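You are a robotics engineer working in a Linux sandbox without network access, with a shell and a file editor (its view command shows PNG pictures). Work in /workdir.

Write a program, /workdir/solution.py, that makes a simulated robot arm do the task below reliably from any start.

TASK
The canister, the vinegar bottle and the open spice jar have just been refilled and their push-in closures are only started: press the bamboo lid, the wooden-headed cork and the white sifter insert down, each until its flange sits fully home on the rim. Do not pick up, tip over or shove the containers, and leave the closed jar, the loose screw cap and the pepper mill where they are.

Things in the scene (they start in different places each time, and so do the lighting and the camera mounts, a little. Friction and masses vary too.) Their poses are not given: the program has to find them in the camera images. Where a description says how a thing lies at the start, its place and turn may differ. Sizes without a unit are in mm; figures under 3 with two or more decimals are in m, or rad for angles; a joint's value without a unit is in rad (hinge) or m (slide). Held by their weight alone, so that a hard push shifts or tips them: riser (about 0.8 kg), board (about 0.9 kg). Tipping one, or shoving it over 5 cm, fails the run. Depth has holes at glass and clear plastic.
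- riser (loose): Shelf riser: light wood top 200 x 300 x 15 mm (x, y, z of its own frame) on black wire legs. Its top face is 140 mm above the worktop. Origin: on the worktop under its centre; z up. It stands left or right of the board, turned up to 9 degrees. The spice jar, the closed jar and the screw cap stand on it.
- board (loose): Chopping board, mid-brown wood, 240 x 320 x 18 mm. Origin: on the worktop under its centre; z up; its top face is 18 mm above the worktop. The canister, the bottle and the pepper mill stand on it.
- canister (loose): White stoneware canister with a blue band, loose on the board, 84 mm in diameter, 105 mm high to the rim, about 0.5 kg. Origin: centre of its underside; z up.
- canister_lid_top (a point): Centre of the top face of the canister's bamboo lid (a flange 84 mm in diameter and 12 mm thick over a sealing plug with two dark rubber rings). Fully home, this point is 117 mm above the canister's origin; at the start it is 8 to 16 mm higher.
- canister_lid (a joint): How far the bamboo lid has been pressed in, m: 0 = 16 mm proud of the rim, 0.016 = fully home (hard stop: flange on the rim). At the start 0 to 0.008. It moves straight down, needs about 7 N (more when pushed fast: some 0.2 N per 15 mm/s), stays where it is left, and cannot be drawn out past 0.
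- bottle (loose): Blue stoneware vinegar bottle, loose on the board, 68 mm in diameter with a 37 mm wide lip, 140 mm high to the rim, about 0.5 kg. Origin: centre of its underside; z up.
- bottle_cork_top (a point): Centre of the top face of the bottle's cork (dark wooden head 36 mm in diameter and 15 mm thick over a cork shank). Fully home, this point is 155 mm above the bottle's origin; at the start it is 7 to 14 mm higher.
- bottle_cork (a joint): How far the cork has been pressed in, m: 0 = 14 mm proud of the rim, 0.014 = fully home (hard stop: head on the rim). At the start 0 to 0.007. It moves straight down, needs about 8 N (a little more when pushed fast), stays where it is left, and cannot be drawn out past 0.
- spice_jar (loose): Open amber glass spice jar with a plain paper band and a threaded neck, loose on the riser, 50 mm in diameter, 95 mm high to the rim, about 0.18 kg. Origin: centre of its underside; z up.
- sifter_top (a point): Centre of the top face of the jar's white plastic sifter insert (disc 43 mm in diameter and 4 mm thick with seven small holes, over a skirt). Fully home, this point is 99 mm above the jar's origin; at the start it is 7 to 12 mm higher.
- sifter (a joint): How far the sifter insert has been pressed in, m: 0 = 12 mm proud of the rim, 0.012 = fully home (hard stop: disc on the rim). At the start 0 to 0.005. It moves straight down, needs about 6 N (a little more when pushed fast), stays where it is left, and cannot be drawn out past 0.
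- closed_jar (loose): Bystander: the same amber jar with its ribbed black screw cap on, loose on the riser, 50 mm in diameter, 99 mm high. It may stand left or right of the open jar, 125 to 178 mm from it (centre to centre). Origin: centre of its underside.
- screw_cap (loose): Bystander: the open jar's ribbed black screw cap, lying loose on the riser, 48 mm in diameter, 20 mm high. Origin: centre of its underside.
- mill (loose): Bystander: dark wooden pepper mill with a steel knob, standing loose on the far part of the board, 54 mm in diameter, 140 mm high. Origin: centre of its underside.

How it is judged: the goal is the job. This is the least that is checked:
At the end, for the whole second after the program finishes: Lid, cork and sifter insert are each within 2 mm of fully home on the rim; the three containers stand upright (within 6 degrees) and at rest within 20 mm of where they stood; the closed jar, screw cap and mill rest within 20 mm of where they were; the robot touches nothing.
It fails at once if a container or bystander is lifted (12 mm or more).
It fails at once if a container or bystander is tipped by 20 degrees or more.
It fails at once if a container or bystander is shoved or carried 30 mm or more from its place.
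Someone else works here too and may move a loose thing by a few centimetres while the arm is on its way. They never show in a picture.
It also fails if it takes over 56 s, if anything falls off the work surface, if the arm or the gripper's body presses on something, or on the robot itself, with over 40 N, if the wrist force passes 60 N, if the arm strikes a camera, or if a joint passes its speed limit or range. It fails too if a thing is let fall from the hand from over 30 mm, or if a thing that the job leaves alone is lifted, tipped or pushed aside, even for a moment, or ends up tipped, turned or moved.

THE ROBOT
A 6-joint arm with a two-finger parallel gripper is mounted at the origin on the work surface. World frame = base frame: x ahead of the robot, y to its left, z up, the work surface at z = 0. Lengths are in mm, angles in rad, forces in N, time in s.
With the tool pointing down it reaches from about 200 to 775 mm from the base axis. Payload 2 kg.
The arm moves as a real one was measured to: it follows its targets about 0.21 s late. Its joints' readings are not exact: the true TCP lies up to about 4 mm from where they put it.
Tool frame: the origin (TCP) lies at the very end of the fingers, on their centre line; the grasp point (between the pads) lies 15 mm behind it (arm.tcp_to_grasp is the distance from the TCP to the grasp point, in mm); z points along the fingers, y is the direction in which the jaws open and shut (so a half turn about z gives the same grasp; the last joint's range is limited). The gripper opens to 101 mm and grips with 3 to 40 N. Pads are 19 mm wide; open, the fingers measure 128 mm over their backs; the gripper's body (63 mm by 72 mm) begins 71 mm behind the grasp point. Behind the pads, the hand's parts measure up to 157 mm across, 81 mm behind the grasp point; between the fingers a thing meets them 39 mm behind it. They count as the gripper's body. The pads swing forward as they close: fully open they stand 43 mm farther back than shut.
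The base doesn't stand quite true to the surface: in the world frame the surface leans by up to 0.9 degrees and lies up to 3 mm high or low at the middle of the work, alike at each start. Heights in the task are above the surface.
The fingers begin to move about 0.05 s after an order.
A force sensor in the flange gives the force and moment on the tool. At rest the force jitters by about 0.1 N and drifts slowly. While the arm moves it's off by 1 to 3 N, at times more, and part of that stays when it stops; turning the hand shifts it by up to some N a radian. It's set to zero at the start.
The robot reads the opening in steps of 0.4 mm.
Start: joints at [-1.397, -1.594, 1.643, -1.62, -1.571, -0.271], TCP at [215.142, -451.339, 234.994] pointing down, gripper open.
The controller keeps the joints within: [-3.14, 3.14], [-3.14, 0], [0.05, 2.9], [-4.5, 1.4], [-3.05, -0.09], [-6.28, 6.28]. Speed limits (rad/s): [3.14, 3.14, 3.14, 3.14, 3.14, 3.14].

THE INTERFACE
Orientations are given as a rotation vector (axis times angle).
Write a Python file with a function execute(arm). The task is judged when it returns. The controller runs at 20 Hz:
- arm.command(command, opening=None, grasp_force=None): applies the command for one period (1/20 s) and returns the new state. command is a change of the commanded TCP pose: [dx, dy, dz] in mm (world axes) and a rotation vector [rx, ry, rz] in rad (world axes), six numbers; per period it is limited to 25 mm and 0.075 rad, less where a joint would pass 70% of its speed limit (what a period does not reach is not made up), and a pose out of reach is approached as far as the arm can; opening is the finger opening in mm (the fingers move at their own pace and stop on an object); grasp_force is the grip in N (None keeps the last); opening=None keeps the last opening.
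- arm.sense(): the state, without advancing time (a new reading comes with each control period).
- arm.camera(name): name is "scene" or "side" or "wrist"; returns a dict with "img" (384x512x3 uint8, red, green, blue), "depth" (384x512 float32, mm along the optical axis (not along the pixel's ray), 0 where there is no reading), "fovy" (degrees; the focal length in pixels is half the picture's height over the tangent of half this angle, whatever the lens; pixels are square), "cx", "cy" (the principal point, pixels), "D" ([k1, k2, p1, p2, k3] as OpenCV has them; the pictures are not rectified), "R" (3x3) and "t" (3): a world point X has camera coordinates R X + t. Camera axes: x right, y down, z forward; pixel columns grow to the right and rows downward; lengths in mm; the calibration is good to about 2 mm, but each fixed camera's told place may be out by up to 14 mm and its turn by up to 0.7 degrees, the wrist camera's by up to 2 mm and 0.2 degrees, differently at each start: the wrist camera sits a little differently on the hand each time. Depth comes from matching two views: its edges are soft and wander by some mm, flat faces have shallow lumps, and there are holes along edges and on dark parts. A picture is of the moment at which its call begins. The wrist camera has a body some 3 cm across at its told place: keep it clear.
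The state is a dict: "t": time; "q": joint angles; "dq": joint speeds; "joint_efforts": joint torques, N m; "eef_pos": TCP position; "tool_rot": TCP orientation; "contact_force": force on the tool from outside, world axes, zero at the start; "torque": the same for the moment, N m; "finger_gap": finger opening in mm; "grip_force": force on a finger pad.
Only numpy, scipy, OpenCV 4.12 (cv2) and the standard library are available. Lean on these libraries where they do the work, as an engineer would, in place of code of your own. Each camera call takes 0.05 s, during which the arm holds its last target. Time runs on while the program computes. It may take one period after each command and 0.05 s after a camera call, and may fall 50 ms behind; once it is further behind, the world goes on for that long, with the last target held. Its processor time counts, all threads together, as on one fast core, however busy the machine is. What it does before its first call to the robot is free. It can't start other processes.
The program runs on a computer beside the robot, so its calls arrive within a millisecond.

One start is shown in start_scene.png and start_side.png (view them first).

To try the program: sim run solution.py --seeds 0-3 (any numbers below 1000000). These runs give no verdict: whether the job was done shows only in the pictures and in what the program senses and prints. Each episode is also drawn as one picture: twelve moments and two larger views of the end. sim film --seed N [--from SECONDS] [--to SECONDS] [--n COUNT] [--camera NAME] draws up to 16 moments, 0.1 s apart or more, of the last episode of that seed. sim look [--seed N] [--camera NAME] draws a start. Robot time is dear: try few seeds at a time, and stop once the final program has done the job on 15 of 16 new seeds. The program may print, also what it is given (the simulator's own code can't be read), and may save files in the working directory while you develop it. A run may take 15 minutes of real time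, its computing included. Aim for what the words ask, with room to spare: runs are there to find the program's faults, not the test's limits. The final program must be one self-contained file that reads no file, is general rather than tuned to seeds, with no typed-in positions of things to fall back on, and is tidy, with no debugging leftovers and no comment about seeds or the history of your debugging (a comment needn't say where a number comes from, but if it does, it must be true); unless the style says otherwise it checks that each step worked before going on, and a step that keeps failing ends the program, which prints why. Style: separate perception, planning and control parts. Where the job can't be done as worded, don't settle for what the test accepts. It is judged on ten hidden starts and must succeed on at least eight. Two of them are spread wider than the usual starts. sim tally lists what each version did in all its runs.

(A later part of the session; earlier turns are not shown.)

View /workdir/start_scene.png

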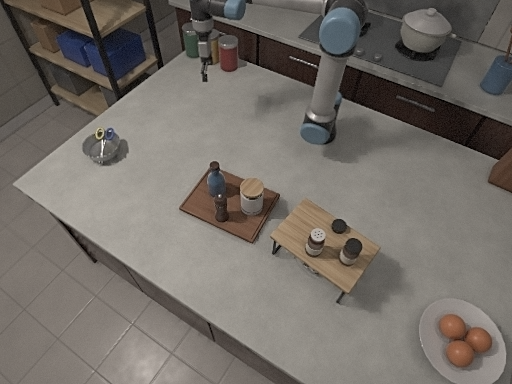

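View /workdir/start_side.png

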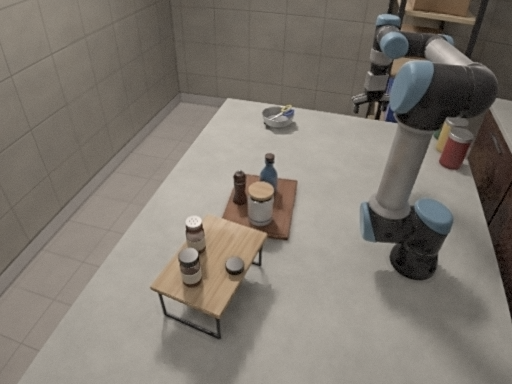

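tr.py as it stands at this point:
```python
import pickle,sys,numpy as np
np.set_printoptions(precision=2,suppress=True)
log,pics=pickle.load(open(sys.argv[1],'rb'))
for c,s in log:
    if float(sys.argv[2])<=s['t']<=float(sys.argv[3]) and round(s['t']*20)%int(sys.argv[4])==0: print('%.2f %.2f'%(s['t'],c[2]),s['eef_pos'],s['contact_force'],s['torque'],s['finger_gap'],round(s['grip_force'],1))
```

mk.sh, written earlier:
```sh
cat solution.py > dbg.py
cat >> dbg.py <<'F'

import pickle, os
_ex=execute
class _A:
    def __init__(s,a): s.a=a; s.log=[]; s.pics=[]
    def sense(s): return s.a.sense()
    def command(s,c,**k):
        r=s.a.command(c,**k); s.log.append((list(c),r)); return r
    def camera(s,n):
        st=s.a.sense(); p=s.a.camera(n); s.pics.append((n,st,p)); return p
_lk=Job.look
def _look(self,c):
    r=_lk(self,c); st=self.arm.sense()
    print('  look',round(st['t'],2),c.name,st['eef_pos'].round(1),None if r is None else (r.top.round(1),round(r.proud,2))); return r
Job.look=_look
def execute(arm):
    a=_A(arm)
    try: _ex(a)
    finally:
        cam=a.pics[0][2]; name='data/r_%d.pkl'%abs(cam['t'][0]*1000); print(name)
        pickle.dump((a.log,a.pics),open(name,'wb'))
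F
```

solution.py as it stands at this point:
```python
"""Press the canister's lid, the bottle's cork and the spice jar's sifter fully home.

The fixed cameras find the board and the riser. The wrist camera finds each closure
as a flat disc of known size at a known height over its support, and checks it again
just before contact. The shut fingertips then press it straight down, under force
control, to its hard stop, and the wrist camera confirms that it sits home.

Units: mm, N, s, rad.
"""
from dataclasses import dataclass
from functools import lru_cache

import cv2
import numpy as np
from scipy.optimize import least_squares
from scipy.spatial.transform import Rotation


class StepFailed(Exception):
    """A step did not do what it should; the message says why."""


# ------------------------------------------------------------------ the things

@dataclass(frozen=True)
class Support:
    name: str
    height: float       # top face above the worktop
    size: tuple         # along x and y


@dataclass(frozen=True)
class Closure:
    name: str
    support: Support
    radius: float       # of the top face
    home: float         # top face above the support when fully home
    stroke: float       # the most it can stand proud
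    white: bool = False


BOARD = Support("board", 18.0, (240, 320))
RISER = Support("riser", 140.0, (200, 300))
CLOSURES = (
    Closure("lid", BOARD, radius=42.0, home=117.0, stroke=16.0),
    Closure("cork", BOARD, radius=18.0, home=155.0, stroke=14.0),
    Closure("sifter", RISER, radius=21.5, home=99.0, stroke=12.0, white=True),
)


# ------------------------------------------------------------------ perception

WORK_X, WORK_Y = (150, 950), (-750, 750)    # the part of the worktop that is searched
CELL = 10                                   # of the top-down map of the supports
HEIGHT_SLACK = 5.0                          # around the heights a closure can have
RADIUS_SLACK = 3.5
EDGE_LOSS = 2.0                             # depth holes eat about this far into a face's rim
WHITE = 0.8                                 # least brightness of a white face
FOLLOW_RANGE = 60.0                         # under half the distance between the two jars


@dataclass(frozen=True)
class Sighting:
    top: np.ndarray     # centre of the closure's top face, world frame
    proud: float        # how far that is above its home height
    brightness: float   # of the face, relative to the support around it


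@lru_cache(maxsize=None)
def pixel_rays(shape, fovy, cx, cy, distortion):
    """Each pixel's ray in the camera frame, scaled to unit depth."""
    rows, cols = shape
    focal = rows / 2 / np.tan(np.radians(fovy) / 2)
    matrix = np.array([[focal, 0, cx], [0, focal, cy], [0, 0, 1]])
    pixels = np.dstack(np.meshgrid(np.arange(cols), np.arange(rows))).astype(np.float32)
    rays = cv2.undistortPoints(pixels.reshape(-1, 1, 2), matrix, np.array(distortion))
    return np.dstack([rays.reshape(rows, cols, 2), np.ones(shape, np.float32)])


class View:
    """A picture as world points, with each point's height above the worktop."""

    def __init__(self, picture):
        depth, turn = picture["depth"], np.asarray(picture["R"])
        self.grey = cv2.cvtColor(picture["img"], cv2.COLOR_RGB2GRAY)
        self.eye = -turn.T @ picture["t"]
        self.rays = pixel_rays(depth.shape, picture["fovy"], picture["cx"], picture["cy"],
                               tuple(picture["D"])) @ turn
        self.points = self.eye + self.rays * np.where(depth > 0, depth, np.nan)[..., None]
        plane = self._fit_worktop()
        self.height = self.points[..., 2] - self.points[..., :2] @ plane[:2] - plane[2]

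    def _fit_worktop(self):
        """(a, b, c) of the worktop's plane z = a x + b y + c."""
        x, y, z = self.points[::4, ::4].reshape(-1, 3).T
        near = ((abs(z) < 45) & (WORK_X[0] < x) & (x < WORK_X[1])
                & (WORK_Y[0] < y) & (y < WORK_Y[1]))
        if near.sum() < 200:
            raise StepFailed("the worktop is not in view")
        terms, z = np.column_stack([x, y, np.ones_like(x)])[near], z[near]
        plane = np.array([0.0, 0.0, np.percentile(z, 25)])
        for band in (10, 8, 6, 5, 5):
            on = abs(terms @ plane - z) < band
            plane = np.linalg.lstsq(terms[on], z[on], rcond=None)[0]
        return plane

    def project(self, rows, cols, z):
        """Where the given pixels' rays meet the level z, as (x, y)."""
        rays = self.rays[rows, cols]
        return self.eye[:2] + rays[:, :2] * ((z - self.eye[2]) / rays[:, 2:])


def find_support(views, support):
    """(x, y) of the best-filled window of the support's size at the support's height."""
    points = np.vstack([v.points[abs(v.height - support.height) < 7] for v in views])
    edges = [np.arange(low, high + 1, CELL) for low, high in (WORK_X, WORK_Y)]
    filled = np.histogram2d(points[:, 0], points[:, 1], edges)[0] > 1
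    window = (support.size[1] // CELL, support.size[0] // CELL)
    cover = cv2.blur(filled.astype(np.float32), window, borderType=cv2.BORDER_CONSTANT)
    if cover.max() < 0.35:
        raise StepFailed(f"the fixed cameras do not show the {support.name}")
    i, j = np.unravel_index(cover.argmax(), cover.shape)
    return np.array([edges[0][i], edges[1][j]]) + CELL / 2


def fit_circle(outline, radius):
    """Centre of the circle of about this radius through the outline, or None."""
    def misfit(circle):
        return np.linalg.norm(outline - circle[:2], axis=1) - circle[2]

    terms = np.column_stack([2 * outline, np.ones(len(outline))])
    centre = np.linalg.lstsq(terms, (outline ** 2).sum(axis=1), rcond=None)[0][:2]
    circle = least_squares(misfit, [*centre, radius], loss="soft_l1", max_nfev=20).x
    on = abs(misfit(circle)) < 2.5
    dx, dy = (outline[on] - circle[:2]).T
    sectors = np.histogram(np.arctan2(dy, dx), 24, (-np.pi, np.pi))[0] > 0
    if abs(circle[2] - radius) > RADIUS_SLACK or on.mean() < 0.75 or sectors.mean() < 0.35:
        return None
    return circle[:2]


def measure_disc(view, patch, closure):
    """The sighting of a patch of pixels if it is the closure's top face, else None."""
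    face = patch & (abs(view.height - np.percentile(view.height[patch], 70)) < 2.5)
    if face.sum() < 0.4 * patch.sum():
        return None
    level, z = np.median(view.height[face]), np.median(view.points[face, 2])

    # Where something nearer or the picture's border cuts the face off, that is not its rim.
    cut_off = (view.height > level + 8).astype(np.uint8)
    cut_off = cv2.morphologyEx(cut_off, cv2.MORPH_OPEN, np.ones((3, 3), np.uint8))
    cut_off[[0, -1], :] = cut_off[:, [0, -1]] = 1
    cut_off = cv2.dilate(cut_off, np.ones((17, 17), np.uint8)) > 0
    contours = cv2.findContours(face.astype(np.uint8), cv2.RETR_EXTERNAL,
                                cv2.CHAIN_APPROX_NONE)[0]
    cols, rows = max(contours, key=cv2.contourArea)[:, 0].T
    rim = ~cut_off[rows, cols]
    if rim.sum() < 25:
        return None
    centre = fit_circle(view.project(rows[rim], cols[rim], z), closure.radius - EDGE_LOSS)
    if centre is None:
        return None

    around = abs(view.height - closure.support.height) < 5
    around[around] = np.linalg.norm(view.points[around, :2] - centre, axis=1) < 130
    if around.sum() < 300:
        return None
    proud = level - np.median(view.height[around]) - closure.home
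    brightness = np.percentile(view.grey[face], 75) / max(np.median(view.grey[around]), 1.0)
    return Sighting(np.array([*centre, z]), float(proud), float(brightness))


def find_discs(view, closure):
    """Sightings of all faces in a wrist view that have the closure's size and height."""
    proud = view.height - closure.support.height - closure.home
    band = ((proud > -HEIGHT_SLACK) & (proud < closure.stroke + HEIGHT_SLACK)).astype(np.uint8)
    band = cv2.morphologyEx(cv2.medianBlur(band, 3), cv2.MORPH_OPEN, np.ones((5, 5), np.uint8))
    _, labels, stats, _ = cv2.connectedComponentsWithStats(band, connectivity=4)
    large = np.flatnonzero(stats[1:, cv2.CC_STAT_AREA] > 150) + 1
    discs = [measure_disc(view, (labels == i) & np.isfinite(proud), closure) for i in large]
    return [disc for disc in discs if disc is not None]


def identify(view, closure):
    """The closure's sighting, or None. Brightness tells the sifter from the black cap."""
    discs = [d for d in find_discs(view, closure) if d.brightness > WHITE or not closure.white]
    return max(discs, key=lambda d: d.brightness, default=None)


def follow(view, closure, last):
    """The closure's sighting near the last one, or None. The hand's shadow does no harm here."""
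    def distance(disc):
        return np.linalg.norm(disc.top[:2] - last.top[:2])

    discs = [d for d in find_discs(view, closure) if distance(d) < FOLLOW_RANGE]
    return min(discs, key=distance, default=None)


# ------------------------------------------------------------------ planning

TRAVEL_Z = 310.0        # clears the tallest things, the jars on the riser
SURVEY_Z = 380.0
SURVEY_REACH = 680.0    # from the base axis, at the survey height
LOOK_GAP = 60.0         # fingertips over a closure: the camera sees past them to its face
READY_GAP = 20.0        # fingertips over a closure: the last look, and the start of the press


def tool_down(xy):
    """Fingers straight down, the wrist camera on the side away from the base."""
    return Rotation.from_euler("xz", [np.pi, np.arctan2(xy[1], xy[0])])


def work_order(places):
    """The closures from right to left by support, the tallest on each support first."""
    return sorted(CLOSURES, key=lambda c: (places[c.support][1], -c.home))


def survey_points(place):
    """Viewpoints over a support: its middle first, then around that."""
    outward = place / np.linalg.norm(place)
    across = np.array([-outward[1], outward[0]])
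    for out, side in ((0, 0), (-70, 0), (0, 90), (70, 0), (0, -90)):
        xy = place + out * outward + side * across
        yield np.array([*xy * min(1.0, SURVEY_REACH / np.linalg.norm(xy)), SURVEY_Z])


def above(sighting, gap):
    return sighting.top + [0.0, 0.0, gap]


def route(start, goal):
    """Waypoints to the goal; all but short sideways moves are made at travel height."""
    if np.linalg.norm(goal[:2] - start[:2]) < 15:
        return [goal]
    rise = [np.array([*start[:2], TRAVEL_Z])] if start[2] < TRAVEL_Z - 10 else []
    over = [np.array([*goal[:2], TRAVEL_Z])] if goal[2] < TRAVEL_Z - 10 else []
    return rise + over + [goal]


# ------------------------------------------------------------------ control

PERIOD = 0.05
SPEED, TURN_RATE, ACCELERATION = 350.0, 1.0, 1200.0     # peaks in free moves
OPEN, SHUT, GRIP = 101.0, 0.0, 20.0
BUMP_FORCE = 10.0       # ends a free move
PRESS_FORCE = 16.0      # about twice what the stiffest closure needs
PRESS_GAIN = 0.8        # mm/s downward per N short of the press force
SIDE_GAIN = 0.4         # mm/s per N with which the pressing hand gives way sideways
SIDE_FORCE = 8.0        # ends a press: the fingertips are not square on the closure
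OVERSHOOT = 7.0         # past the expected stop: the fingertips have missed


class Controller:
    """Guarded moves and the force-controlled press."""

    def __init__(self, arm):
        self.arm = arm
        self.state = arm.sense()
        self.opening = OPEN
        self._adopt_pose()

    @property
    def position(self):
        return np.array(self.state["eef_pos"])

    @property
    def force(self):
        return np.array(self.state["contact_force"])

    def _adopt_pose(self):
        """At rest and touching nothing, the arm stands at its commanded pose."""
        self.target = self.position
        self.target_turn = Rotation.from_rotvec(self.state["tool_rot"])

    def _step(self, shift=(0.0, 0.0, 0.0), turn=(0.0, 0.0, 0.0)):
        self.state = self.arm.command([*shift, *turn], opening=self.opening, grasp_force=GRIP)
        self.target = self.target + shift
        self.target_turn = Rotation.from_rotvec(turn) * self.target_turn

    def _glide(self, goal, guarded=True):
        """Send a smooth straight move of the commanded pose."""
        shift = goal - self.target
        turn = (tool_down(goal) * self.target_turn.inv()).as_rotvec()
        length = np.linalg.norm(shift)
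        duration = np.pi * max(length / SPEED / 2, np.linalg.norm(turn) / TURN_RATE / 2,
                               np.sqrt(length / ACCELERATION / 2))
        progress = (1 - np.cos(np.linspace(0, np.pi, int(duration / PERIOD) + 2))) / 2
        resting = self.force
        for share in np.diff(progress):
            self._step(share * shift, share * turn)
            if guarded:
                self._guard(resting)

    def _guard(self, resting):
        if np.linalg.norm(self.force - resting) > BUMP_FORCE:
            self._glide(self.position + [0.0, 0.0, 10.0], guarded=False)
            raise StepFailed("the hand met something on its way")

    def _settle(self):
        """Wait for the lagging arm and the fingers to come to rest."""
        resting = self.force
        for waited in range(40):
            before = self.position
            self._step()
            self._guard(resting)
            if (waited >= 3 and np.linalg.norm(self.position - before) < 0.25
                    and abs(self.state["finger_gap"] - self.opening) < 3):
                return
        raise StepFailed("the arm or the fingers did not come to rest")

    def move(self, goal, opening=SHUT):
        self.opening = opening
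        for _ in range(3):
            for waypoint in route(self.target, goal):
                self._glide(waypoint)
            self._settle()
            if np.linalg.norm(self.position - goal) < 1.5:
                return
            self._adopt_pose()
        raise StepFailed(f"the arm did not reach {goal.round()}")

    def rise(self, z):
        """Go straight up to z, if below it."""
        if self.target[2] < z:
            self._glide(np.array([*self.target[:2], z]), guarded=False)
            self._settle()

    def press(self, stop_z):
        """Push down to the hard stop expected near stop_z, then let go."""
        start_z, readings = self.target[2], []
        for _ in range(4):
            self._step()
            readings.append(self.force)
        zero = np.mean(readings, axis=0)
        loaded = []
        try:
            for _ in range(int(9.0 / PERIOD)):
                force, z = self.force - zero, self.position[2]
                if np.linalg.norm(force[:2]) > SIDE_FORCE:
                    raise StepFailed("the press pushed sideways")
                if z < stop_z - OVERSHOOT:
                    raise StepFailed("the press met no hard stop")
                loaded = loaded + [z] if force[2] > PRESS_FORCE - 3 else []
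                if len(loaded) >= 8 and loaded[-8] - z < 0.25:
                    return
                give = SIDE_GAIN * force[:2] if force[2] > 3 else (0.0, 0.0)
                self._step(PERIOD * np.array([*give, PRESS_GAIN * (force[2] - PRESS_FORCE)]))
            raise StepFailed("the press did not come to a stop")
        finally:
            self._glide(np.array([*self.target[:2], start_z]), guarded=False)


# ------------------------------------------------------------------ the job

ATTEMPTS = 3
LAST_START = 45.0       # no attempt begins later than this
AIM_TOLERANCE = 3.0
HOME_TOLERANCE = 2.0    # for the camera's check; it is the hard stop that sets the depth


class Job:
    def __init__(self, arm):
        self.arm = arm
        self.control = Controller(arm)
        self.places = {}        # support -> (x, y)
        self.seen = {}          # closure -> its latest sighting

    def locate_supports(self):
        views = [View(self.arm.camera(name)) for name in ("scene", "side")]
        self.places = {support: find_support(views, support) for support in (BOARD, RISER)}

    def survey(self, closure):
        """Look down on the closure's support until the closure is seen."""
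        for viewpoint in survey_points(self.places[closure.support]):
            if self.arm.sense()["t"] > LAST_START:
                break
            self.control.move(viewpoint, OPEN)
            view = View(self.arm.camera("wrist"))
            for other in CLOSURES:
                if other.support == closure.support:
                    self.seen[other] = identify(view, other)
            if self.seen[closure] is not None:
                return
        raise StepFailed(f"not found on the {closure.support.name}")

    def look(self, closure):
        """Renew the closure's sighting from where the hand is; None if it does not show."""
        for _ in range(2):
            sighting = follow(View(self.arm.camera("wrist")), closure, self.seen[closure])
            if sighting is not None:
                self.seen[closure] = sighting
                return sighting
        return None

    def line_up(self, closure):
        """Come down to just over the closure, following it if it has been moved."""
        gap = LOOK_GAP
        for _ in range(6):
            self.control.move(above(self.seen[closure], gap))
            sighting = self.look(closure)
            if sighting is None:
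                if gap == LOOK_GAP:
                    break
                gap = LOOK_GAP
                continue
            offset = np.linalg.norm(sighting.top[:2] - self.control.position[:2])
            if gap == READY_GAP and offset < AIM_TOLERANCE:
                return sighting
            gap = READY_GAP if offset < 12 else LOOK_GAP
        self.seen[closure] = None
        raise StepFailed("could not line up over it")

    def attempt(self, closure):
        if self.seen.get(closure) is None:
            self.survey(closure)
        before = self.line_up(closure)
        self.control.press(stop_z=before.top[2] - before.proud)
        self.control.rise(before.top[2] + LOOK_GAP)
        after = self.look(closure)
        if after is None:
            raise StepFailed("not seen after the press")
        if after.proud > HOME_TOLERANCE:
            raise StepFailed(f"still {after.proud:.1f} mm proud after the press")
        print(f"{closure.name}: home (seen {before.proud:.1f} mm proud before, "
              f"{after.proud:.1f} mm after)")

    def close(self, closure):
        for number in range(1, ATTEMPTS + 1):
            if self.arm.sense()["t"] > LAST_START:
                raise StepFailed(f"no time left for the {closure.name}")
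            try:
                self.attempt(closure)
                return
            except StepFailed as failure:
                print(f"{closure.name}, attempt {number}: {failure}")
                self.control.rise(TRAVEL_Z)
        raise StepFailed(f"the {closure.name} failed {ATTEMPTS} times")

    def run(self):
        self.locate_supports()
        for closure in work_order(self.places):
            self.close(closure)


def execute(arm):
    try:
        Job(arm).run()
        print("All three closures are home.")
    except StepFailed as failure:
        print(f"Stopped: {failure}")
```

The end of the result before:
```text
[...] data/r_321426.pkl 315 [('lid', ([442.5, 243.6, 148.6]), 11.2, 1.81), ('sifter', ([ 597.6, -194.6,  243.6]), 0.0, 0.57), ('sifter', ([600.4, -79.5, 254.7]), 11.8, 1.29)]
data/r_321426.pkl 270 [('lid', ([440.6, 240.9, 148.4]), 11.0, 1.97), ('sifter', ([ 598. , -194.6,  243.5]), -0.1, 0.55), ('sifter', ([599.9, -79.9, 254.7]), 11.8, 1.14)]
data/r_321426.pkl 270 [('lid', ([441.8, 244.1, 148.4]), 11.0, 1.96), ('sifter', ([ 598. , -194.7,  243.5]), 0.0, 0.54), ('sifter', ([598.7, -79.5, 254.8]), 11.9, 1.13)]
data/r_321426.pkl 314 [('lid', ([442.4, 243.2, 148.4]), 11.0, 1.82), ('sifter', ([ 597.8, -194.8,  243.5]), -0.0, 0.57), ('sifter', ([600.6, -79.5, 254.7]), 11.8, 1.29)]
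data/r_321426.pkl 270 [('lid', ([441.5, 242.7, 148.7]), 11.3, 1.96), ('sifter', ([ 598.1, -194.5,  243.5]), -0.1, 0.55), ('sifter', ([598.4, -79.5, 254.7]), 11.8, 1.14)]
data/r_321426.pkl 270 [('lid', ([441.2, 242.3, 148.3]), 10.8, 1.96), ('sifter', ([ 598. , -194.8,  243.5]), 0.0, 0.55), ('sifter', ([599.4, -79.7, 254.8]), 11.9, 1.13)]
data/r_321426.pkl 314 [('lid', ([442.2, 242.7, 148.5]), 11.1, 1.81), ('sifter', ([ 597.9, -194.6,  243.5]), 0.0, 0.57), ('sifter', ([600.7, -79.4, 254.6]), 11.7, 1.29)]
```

```bash
cd /workdir; sh mk.sh; sim run dbg.py --seeds 0-3
```

```text
seed 0: ran (31.1 s)
  peaks (forces smoothed over 0.04 s; joint_speed as a share of its limit): {'wrist_N': 23.12, 'joint_speed': 0.22}
  printed:
      look 4.75 cork [ 482.2 -237.6  251. ] (array([ 480. , -239.7,  191.5]), 11.34)
      look 5.7 cork [ 480.  -239.7  211.7] (array([ 479.7, -239.8,  191.5]), 11.44)
      look 11.35 cork [ 479.2 -239.3  251.3] (array([ 480. , -240.1,  179.2]), -0.94)
    cork: home (seen 11.4 mm proud before, -0.9 mm after)
      look 13.75 lid [ 490.9 -128.6  212.9] (array([ 490.3, -127.9,  152.4]), 11.54)
      look 14.7 lid [ 490.3 -127.9  172.6] (array([ 490.4, -128.3,  152.3]), 11.56)
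      look 20.05 lid [ 489.2 -127.5  212.1] (array([ 489.8, -128. ,  140.4]), -0.44)
    lid: home (seen 11.6 mm proud before, -0.4 mm after)
      look 23.75 sifter [598.3 196.9 311.3] (array([598.2, 197.1, 250.6]), 9.47)
      look 24.7 sifter [598.2 197.  270.8] (array([597.7, 196.4, 250.5]), 9.46)
      look 29.8 sifter [597.6 196.7 310.3] (array([598.1, 196.9, 240.2]), -0.94)
    sifter: home (seen 9.5 mm proud before, -0.9 mm after)
    All three closures are home.
    data/r_278440.pkl
seed 1: ran (31.7 s)
  peaks (forces smoothed over 0.04 s; joint_speed as a share of its limit): {'wrist_N': 23.04, 'joint_speed': 0.27}
  printed:
      look 4.55 sifter [600.2 -80.  315.2] (array([600.4, -79.6, 254.7]), 11.83)
      look 5.5 sifter [600.4 -79.6 275. ] (array([599.6, -79.6, 254.8]), 11.86)
      look 10.9 sifter [599.7 -79.5 314.6] (array([600.2, -79.5, 242.1]), -0.85)
    sifter: home (seen 11.9 mm proud before, -0.9 mm after)
      look 15.05 cork [533.6 405.8 241.4] (array([534.2, 406.8, 180.5]), 7.37)
      look 16.0 cork [534.2 406.8 200.7] (array([533.9, 406.4, 180.5]), 7.42)
      look 20.95 cork [533.4 406.2 240.3] (array([533.6, 406.6, 172.4]), -0.71)
    cork: home (seen 7.4 mm proud before, -0.7 mm after)
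      look 23.6 lid [437.7 250.  207.7] (array([438.4, 247.7, 147.9]), 11.08)
      look 24.55 lid [438.3 247.7 168.1] (array([438.6, 247.3, 147.9]), 11.08)
      look 30.4 lid [437.1 247.3 207.7] (array([437.8, 247.4, 136.6]), -0.26)
    lid: home (seen 11.1 mm proud before, -0.3 mm after)
    All three closures are home.
    data/r_321426.pkl
seed 2: ran (31.6 s)
  peaks (forces smoothed over 0.04 s; joint_speed as a share of its limit): {'wrist_N': 20.82, 'joint_speed': 0.33}
  printed:
      look 4.85 cork [ 632.9 -146.1  247.5] (array([ 632.3, -146.9,  187.6]), 11.12)
      look 5.8 cork [ 632.2 -146.9  207.8] (array([ 632.4, -147.4,  187.6]), 11.08)
      look 11.15 cork [ 631.4 -146.7  247.4] (array([ 632.3, -146.8,  175.9]), -0.59)
    cork: home (seen 11.1 mm proud before, -0.6 mm after)
      look 13.6 lid [ 591.4 -257.6  210.3] (array([ 590.6, -259.9,  150.8]), 10.91)
      look 14.55 lid [ 590.6 -259.9  171. ] (array([ 591. , -260.1,  150.9]), 10.99)
      look 19.65 lid [ 589.6 -259.4  210.7] (array([ 590.6, -259.8,  139.7]), -0.13)
    lid: home (seen 11.0 mm proud before, -0.1 mm after)
      look 24.25 sifter [543.  285.8 308.9] (array([542.9, 286.1, 248.4]), 9.44)
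      look 25.2 sifter [542.8 286.  268.6] (array([542. , 285.7, 248.5]), 9.53)
      look 30.3 sifter [542.2 285.6 308.3] (array([542.8, 285.9, 238.1]), -0.79)
    sifter: home (seen 9.5 mm proud before, -0.8 mm after)
    All three closures are home.
    data/r_287925.pkl
seed 3: ran (32.15 s)
  peaks (forces smoothed over 0.04 s; joint_speed as a share of its limit): {'wrist_N': 20.39, 'joint_speed': 0.29}
  printed:
      look 4.55 sifter [ 611.8 -238.5  316.8] (array([ 612. , -242.2,  256.6]), 9.57)
      look 5.5 sifter [ 611.9 -242.1  276.8] (array([ 611.1, -242.5,  256.5]), 9.66)
      look 10.95 sifter [ 611.2 -242.   316.3] (array([ 611.7, -242.1,  245.4]), -1.63)
    sifter: home (seen 9.7 mm proud before, -1.6 mm after)
      look 15.2 cork [524.  101.9 246.8] (array([524. ,  98.3, 186.7]), 8.16)
      look 16.15 cork [524.   98.3 206.9] (array([524.9,  98.2, 186.6]), 8.27)
      look 21.45 cork [523.   98.3 246.4] (array([523.7,  98.1, 176.7]), -1.91)
    cork: home (seen 8.3 mm proud before, -1.9 mm after)
      look 24.1 lid [594.3 276.  213.8] (array([594.8, 277.5, 151.8]), 13.39)
      look 25.05 lid [594.8 277.5 172. ] (array([595.4, 277.8, 151.5]), 13.41)
      look 30.85 lid [593.7 276.9 211.3] (array([594.7, 277.5, 137.3]), -1.09)
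    lid: home (seen 13.4 mm proud before, -1.1 mm after)
    All three closures are home.
    data/r_327817.pkl
seed 0 drawn, picture: /workdir/pics/film_11_0.png
seed 1 drawn, picture: /workdir/pics/film_11_1.png
seed 2 drawn, picture: /workdir/pics/film_11_2.png
seed 3 drawn, picture: /workdir/pics/film_11_3.png
4 run
```

View /workdir/pics/film_11_3.png

```bash
cd /workdir; python3 tr.py data/r_327817.pkl 6.9 10.4 2;python3 tr.py data/r_321426.pkl 26 30 3
```

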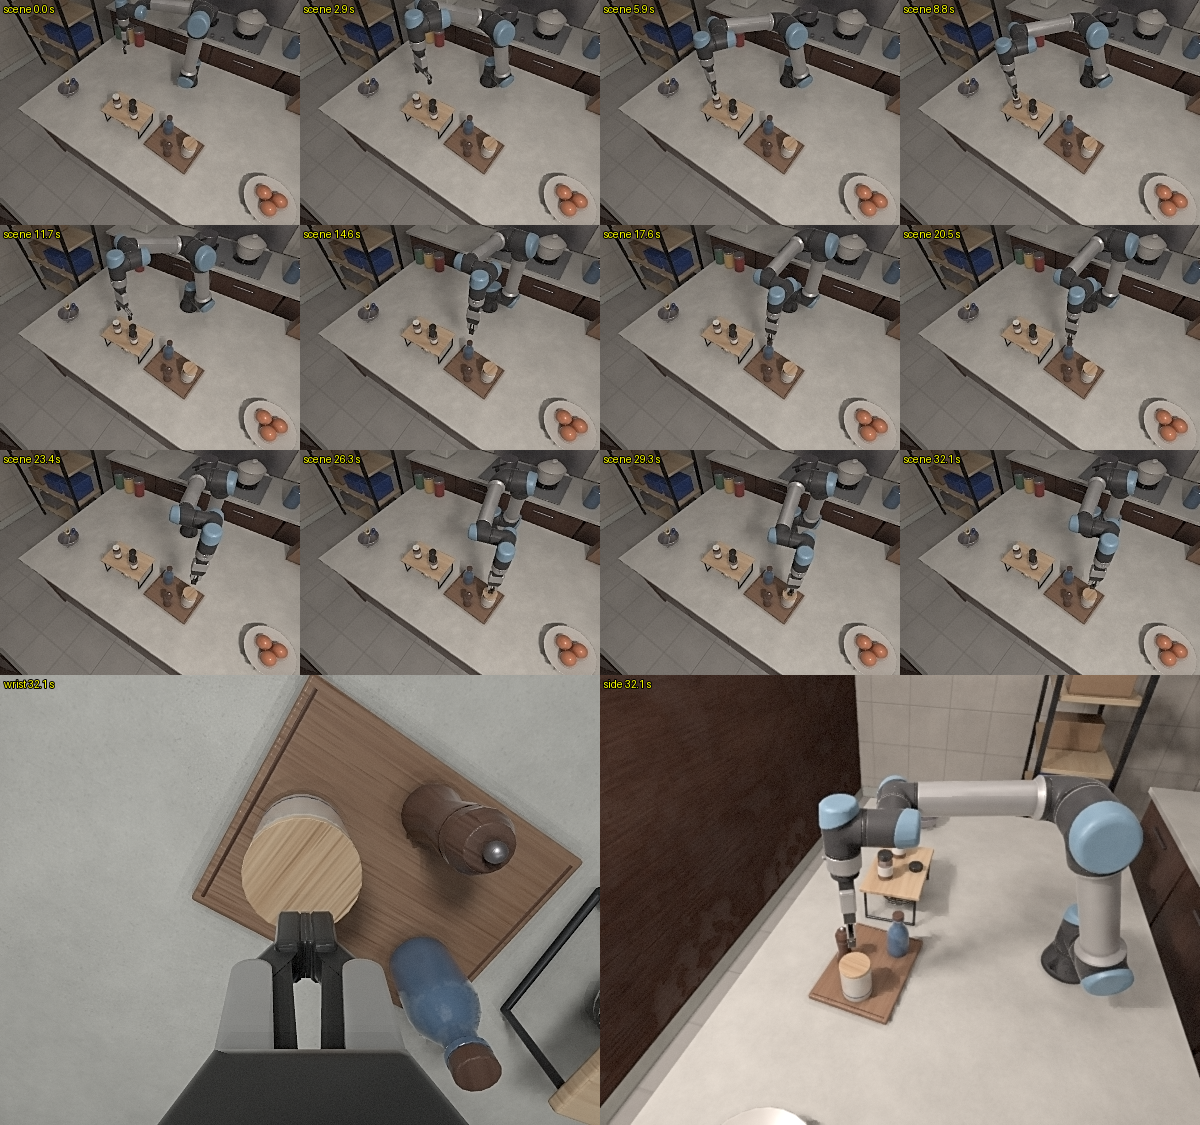

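```text
6.90 -0.64 [ 611.92 -242.19  263.96] [-0.97  0.18 -0.41] [ 0.01  0.01 -0.  ] -0.0 0.0
7.00 -0.64 [ 611.93 -242.17  262.69] [-0.75  0.06  0.  ] [ 0.01  0.02 -0.01] -0.0 0.0
7.10 -0.62 [ 611.93 -242.2   261.5 ] [-0.88  0.26 -0.05] [-0.01  0.01 -0.02] -0.0 0.0
7.20 -0.65 [ 611.94 -242.23  260.2 ] [-0.98  0.08 -0.13] [ 0.01  0.01 -0.02] -0.0 0.0
7.30 -0.64 [ 611.95 -242.17  258.97] [-0.88  0.05 -0.36] [ 0.01  0.01 -0.01] -0.0 0.0
7.40 -0.64 [ 611.93 -242.19  257.61] [-1.13  0.1  -0.49] [ 0.02  0.01 -0.01] -0.0 0.0
7.50 -0.63 [ 611.91 -242.22  256.37] [-0.63  0.05 -0.19] [ 0.02  0.01 -0.  ] -0.0 0.0
7.60 -0.48 [ 612.06 -242.29  255.51] [-1.74  0.22  6.25] [ 0.07  0.29 -0.02] 0.0 3.0
7.70 -0.39 [ 612.07 -242.32  254.56] [-1.74  0.25  6.02] [0.07 0.32 0.  ] 0.0 3.1
7.80 -0.39 [ 612.04 -242.32  253.57] [-1.82 -0.13  5.95] [0.08 0.3  0.  ] 0.0 3.1
7.90 -0.39 [ 612.02 -242.31  252.68] [-1.93  0.4   6.34] [ 0.07  0.27 -0.02] 0.0 3.1
8.00 -0.38 [ 611.98 -242.38  251.88] [-1.63  0.55  6.04] [ 0.07  0.24 -0.  ] 0.0 3.0
8.10 -0.39 [ 611.96 -242.33  251.04] [-1.28  0.42  5.91] [ 0.08  0.21 -0.01] 0.0 3.0
8.20 -0.39 [ 611.95 -242.32  250.31] [-1.48  0.22  5.8 ] [0.04 0.18 0.  ] 0.0 3.0
8.30 -0.40 [ 611.94 -242.28  249.52] [-1.43  0.45  6.3 ] [0.04 0.13 0.  ] 0.0 3.0
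8.40 -0.39 [ 611.9  -242.35  248.72] [-1.18 -0.18  6.1 ] [ 0.01  0.09 -0.01] 0.0 3.1
8.50 -0.40 [ 611.89 -242.35  247.98] [-1.14  0.05  5.87] [ 0.    0.08 -0.  ] 0.0 3.1
8.60 -0.40 [ 611.87 -242.35  247.2 ] [-0.87  0.36  5.87] [-0.01  0.05 -0.  ] 0.0 3.1
8.70 -0.39 [ 611.88 -242.31  246.36] [-0.99  0.33  5.77] [-0.02  0.03  0.01] 0.0 3.1
8.80 -0.40 [ 611.87 -242.35  245.63] [-1.09  0.53  5.93] [-0.02  0.02  0.  ] 0.0 3.1
8.90 -0.40 [ 611.87 -242.32  244.84] [-1.06  0.31  7.39] [ 0.01  0.09 -0.01] 0.0 4.0
9.00 -0.25 [ 611.93 -242.41  244.4 ] [-1.25  0.6  10.57] [0.11 0.31 0.01] 0.0 5.5
9.10 -0.16 [ 611.95 -242.47  243.98] [-1.81  1.23 13.3 ] [0.19 0.46 0.  ] 0.0 6.8
9.20 -0.05 [ 612.01 -242.43  243.72] [-2.39  1.04 14.94] [0.23 0.57 0.  ] 0.0 7.7
9.30 0.01 [ 611.99 -242.43  243.48] [-2.65  1.26 16.68] [ 0.25  0.6  -0.  ] 0.0 8.3
9.40 0.04 [ 611.96 -242.43  243.41] [-2.57  1.05 17.  ] [0.23 0.57 0.  ] 0.0 8.5
9.50 0.06 [ 611.91 -242.42  243.43] [-2.14  0.83 16.89] [0.18 0.44 0.01] 0.0 8.5
9.60 0.03 [ 611.88 -242.38  243.44] [-1.93  0.64 16.26] [ 0.1   0.31 -0.  ] 0.0 8.2
9.70 3.79 [ 611.78 -242.37  243.49] [-1.33  0.18 12.88] [-0.04  0.03 -0.  ] 0.0 6.5
9.80 6.69 [ 611.4  -242.07  244.55] [-1.05  0.25 -0.45] [-0.03 -0.03  0.  ] 0.0 0.0
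9.90 5.67 [ 611.21 -241.96  250.57] [-0.81 -0.33 -0.33] [ 0.01  0.01 -0.01] -0.0 0.0
10.00 1.33 [ 611.34 -242.05  260.48] [-0.98  0.02 -1.32] [ 0.01  0.01 -0.  ] -0.0 0.0
10.10 3.46 [ 611.41 -242.14  269.12] [-0.5   0.61 -0.47] [ 0.01  0.01 -0.  ] -0.0 0.0
10.20 6.51 [ 611.3  -242.06  275.44] [-1.29  0.19 -0.63] [0.02 0.01 0.01] -0.0 0.0
10.30 6.51 [ 611.32 -242.    283.69] [-1.42 -0.67 -0.32] [ 0.02  0.02 -0.01] -0.0 0.0
10.40 3.46 [ 611.38 -242.11  294.58] [-1.04  0.85 -1.3 ] [0.02 0.02 0.  ] -0.0 0.0
26.10 -0.63 [438.34 247.73 153.26] [1.22 6.11 0.25] [ 0.07 -0.01  0.09] -0.0 0.0
26.25 -0.65 [438.34 247.75 151.4 ] [ 1.26  6.12 -0.07] [ 0.05 -0.    0.1 ] -0.0 0.0
26.40 -0.64 [438.37 247.72 149.43] [0.87 6.18 0.02] [ 0.05 -0.02  0.1 ] -0.0 0.0
26.55 -0.36 [438.47 247.75 147.92] [-2.03  4.93  7.33] [-0.28  0.92  0.1 ] 0.0 3.6
26.70 -0.34 [438.4  247.7  146.26] [-1.84  5.31  7.47] [-0.26  0.83  0.08] 0.0 3.6
26.85 -0.34 [438.39 247.69 145.07] [-1.25  5.62  7.71] [-0.15  0.64  0.08] 0.0 3.5
27.00 -0.34 [438.36 247.67 144.05] [-0.08  5.93  7.61] [-0.03  0.4   0.08] 0.0 3.5
27.15 -0.36 [438.33 247.64 143.04] [0.26 5.88 7.42] [0.05 0.21 0.1 ] 0.0 3.5
27.30 -0.35 [438.28 247.65 142.03] [0.58 6.43 7.29] [0.11 0.11 0.1 ] 0.0 3.5
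27.45 -0.36 [438.31 247.6  141.01] [0.84 6.8  6.82] [0.14 0.06 0.1 ] 0.0 3.5
27.60 -0.35 [438.28 247.6  139.92] [0.87 6.55 7.35] [0.14 0.04 0.09] 0.0 3.5
27.75 -0.35 [438.31 247.59 138.88] [0.54 6.69 7.56] [0.12 0.05 0.09] 0.0 3.6
27.90 -0.35 [438.26 247.64 137.77] [0.75 6.49 7.26] [0.12 0.07 0.09] 0.0 3.6
28.05 -0.15 [438.33 247.62 136.99] [-2.19  5.71 15.94] [-0.28  1.16  0.08] 0.0 7.8
28.20 0.22 [438.37 247.66 136.67] [-4.74  4.93 22.8 ] [-0.55  1.97  0.09] 0.0 11.2
28.35 0.20 [438.31 247.61 136.72] [-2.16  5.55 18.42] [-0.27  1.15  0.1 ] 0.0 9.0
28.50 -0.16 [438.17 247.55 136.77] [ 2.59  7.19 10.23] [ 0.31 -0.47  0.09] 0.0 4.9
28.65 -0.24 [438.14 247.56 136.77] [ 2.24  7.09 12.02] [ 0.33 -0.46  0.1 ] 0.0 5.9
28.80 0.06 [438.23 247.57 136.66] [-1.37  6.02 20.34] [-0.1   0.81  0.1 ] 0.0 10.0
28.95 0.23 [438.26 247.55 136.67] [-1.73  5.91 21.07] [-0.17  0.99  0.1 ] 0.0 10.4
29.10 1.22 [438.16 247.56 136.76] [ 1.59  7.02 13.6 ] [ 0.22 -0.16  0.11] 0.0 6.8
29.25 6.14 [437.22 247.24 137.99] [ 0.35  6.47 -1.04] [0.05 0.05 0.1 ] -0.0 0.0
29.40 3.48 [437.14 247.25 148.4 ] [ 0.58  7.3  -0.71] [0.04 0.02 0.09] -0.0 0.0
29.55 3.47 [437.35 247.3  160.93] [1.1  6.5  0.04] [ 0.05 -0.    0.1 ] -0.0 0.0
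29.70 6.94 [437.12 247.25 170.59] [ 1.47  6.47 -1.17] [0.05 0.01 0.09] -0.0 0.0
29.85 3.47 [437.25 247.3  185.89] [ 1.59  6.21 -0.04] [0.04 0.   0.11] -0.0 0.0
30.00 0.00 [437.37 247.34 200.17] [1.59 6.51 0.02] [ 0.04 -0.    0.09] -0.0 0.0
```

```bash
cd /workdir; python3 - <<'E'
s=open('solution.py').read()
def R(a,b):
    global s
    assert s.count(a)==1,a
    s=s.replace(a,b)
R("""SURVEY_REACH = 680.0    # from the base axis, at the survey height
""","""REACH_Z, REACH = (280.0, 315.0, 380.0), (775.0, 740.0, 680.0)   # usable reach by height
DIRECT_MOVE = 40.0      # longer sideways moves are made at travel height
""")
R('''def work_order(places):''','''def within_reach(xy, z):
    """The point, drawn in towards the base if the arm would be stretched out there."""
    return np.array([*xy * min(1.0, np.interp(z, REACH_Z, REACH) / np.linalg.norm(xy)), z])


def work_order(places):''')
R("""        xy = place + out * outward + side * across
        yield np.array([*xy * min(1.0, SURVEY_REACH / np.linalg.norm(xy)), SURVEY_Z])
""","""        yield within_reach(place + out * outward + side * across, SURVEY_Z)
""")
R("    return sighting.top + [0.0, 0.0, gap]","    return within_reach(sighting.top[:2], sighting.top[2] + gap)")
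R('''    """Waypoints to the goal; all but short sideways moves are made at travel height."""
    if np.linalg.norm(goal[:2] - start[:2]) < 15:
        return [goal]
    rise = [np.array([*start[:2], TRAVEL_Z])] if start[2] < TRAVEL_Z - 10 else []
    over = [np.array([*goal[:2], TRAVEL_Z])] if goal[2] < TRAVEL_Z - 10 else []
    return rise + over + [goal]
''','''    """Waypoints to the goal that keep the fingertips over everything on the way."""
    if np.linalg.norm(goal[:2] - start[:2]) < DIRECT_MOVE:
        return [goal]
    low_ends = [end for end in (start, goal) if end[2] < TRAVEL_Z - 10]
    return [within_reach(end[:2], TRAVEL_Z) for end in low_ends] + [goal]
''')
R("""PRESS_FORCE = 16.0      # about twice what the stiffest closure needs
PRESS_GAIN = 0.8        # mm/s downward per N short of the press force
""","""STOP_FORCE = 13.0       # well over what any closure needs to slide
# Downward speed by force: brisk while sliding, then easing gently to rest at 16 N.
PRESS_FORCES, PRESS_SPEEDS = (0.0, 8.0, 12.0, 16.0, 32.0), (12.0, 6.5, 1.5, 0.0, -4.0)
""")
R("force[2] > PRESS_FORCE - 3","force[2] > STOP_FORCE")
R("""                self._step(PERIOD * np.array([*give, PRESS_GAIN * (force[2] - PRESS_FORCE)]))
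""","""                speed = np.interp(force[2], PRESS_FORCES, PRESS_SPEEDS)
                self._step(PERIOD * np.array([*give, -speed]))
""")
R('''    def rise(self, z):
        """Go straight up to z, if below it."""
        if self.target[2] < z:
            self._glide(np.array([*self.target[:2], z]), guarded=False)
''','''    def withdraw(self):
        """Go up to travel height, if below it."""
        if self.target[2] < TRAVEL_Z:
            self._glide(within_reach(self.target[:2], TRAVEL_Z), guarded=False)
''')
R("self.control.rise(TRAVEL_Z)","self.control.withdraw()")
R("self.control.rise(before.top[2] + LOOK_GAP)","self.control.move(above(before, LOOK_GAP))")
R("""            self.control.move(above(self.seen[closure], gap))
""","""            aim = self.seen[closure]
            self.control.move(above(aim, gap))
""")
R("""            offset = np.linalg.norm(sighting.top[:2] - self.control.position[:2])
            if gap == READY_GAP and offset < AIM_TOLERANCE:
                return sighting
            gap = READY_GAP if offset < 12 else LOOK_GAP
""","""            offset = np.linalg.norm(sighting.top[:2] - self.control.position[:2])
            if gap == READY_GAP and offset < AIM_TOLERANCE:
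                return sighting
            moved = np.linalg.norm(sighting.top[:2] - aim.top[:2]) > MOVED
            gap = LOOK_GAP if moved else READY_GAP
""")
R("AIM_TOLERANCE = 3.0\n","AIM_TOLERANCE = 3.0\nMOVED = 12.0            # a closure this far from its last sighting is looked at afresh\n")
R("""            self._glide(np.array([*self.target[:2], start_z]), guarded=False)
""","""            self._glide(np.array([*self.target[:2], start_z]), guarded=False)
""")
open('solution.py','w').write(s)
E
sh mk.sh; cp dbg.py inj.py; cat >> inj.py <<'E'

import dataclasses
_lk2=Job.look; _cnt={}
_lu=Job.line_up
def _shift(s,d):
    o=s.top[:2]/np.linalg.norm(s.top[:2]); a=np.array([-o[1],o[0]])
    return dataclasses.replace(s,top=s.top+np.r_[d[0]*o+d[1]*a,0])
def _line(self,c):
    if c.name=='cork' and not _cnt.get('l'): _cnt['l']=1; self.seen[c]=_shift(self.seen[c],(35,0))
    return _lu(self,c)
def _look3(self,c):
    r=_lk2(self,c); _cnt[c.name]=_cnt.get(c.name,0)+1
    if _cnt[c.name]==1 and c.name!='cork':
        r=self.seen[c]=_shift(r,(11,0) if c.name=='sifter' else (0,11)); self.seen[c]=_shift(r,(20,10) if c.name=='sifter' else (-20,20))
    return r
Job.look=_look3; Job.line_up=_line
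_run=Job.run
def _r(self):
    _cnt.clear(); _run(self)
    c=self.control
    for p in (within_reach(np.array([765.,30]),315),np.array([765.,30,275]),within_reach(np.array([765.,30]),315)):
        c.move(p); print(c.state['t'],c.position.round(1),c.state['q'].round(2))
Job.run=_r
E
sim run inj.py --seeds 5-6
```

```text
seed 5: ran (45.73 s, 0.07 s of it while the program computed)
  peaks (forces smoothed over 0.04 s; joint_speed as a share of its limit): {'wrist_N': 19.89, 'joint_speed': 0.3}
  printed:
      look 4.25 sifter [494.6 -67.2 309.9] (array([495.5, -66.1, 249.4]), 7.76)
      look 5.3 sifter [527.4 -60.3 269.5] None
      look 6.3 sifter [527.5 -60.3 309.3] None
    sifter, attempt 1: could not line up over it
      look 9.0 sifter [494.5 -67.2 309.9] (array([495.3, -66.1, 249.5]), 7.86)
      look 9.95 sifter [495.3 -66.1 269.7] (array([494.7, -66.2, 249.5]), 7.86)
      look 14.75 sifter [494.7 -66.2 309.3] (array([495. , -66. , 240.7]), -0.9)
    sifter: home (seen 7.9 mm proud before, -0.9 mm after)
      look 18.4 cork [529.  316.  243.6] None
    cork, attempt 1: could not line up over it
      look 22.2 cork [499.  298.1 243.7] (array([498.7, 297.6, 183.9]), 11.47)
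      look 23.2 cork [498.7 297.6 204. ] (array([498.8, 297. , 183.9]), 11.49)
      look 28.7 cork [498.8 297.1 243.7] (array([498.6, 297.5, 171.5]), -0.94)
    cork: home (seen 11.5 mm proud before, -0.9 mm after)
      look 31.15 lid [563.9 380.4 208.2] (array([564.6, 381.5, 147.7]), 14.26)
      look 32.15 lid [530.7 395.5 167.8] (array([564. , 381.5, 147.7]), 14.25)
      look 33.15 lid [563.8 381.6 207.5] (array([564.8, 381.4, 147.7]), 14.29)
      look 34.1 lid [564.7 381.4 167.8] (array([564.9, 381.7, 147.7]), 14.29)
      look 39.7 lid [564.9 381.7 207.3] (array([564.3, 381.4, 133.1]), -0.34)
    lid: home (seen 14.3 mm proud before, -0.3 mm after)
    42.55 [739.2  29.4 314.9] [-0.14 -0.89  0.48 -1.16 -1.57 -0.18]
    43.45 [764.8  30.  275.3] [-0.14 -0.84  0.51 -1.24 -1.57 -0.18]
    44.35 [739.6  29.  314.7] [-0.14 -0.89  0.48 -1.16 -1.57 -0.18]
    All three closures are home.
    data/r_328010.pkl
seed 6: ran (47.05 s)
  peaks (forces smoothed over 0.04 s; joint_speed as a share of its limit): {'wrist_N': 22.02, 'joint_speed': 0.23}
  printed:
      look 5.2 cork [571.4 -11.6 247.6] None
    cork, attempt 1: could not line up over it
      look 9.2 cork [536.3 -10.8 247.8] (array([537.1,  -9.7, 187.1]), 9.99)
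      look 10.15 cork [537.2  -9.7 207.3] (array([535.5, -10.2, 187.3]), 10.17)
      look 15.6 cork [535.6 -10.2 247.1] (array([536.7, -10.2, 176.3]), -0.79)
    cork: home (seen 10.2 mm proud before, -0.8 mm after)
      look 18.15 lid [ 506.4 -182.4  212.9] (array([ 505.3, -184.4,  153.3]), 12.25)
      look 19.15 lid [ 496.7 -148.8  173.5] (array([ 504.8, -183.8,  153.3]), 12.35)
      look 20.2 lid [ 504.8 -183.7  213.2] (array([ 505.3, -184.6,  153.3]), 12.25)
      look 21.15 lid [ 505.3 -184.6  173.5] (array([ 505.6, -185. ,  153.4]), 12.28)
      look 26.75 lid [ 505.6 -185.   213.2] (array([ 505. , -184.4,  140.7]), -0.34)
    lid: home (seen 12.3 mm proud before, -0.3 mm after)
      look 31.35 sifter [451.8 399.3 307.8] (array([451.8, 401.5, 247.1]), 7.03)
      look 32.3 sifter [468.3 429.5 307.1] None
    sifter, attempt 1: could not line up over it
      look 35.4 sifter [452.2 399.3 307.7] (array([451.8, 401.8, 247.1]), 7.06)
      look 36.35 sifter [451.8 401.8 267.3] (array([451.6, 401.5, 247.2]), 7.16)
      look 41.35 sifter [451.7 401.5 307.1] (array([451.4, 401.6, 239.2]), -0.89)
    sifter: home (seen 7.2 mm proud before, -0.9 mm after)
    43.9 [739.2  29.3 314.9] [-0.14 -0.89  0.48 -1.16 -1.57 -0.18]
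    44.85 [764.9  30.  275.2] [-0.14 -0.84  0.5  -1.24 -1.57 -0.18]
    45.75 [739.7  29.  314.7] [-0.14 -0.89  0.48 -1.16 -1.57 -0.18]
    All three closures are home.
    data/r_297957.pkl
seed 5 drawn, picture: /workdir/pics/film_13_5.png
seed 6 drawn, picture: /workdir/pics/film_13_6.png
2 run
```

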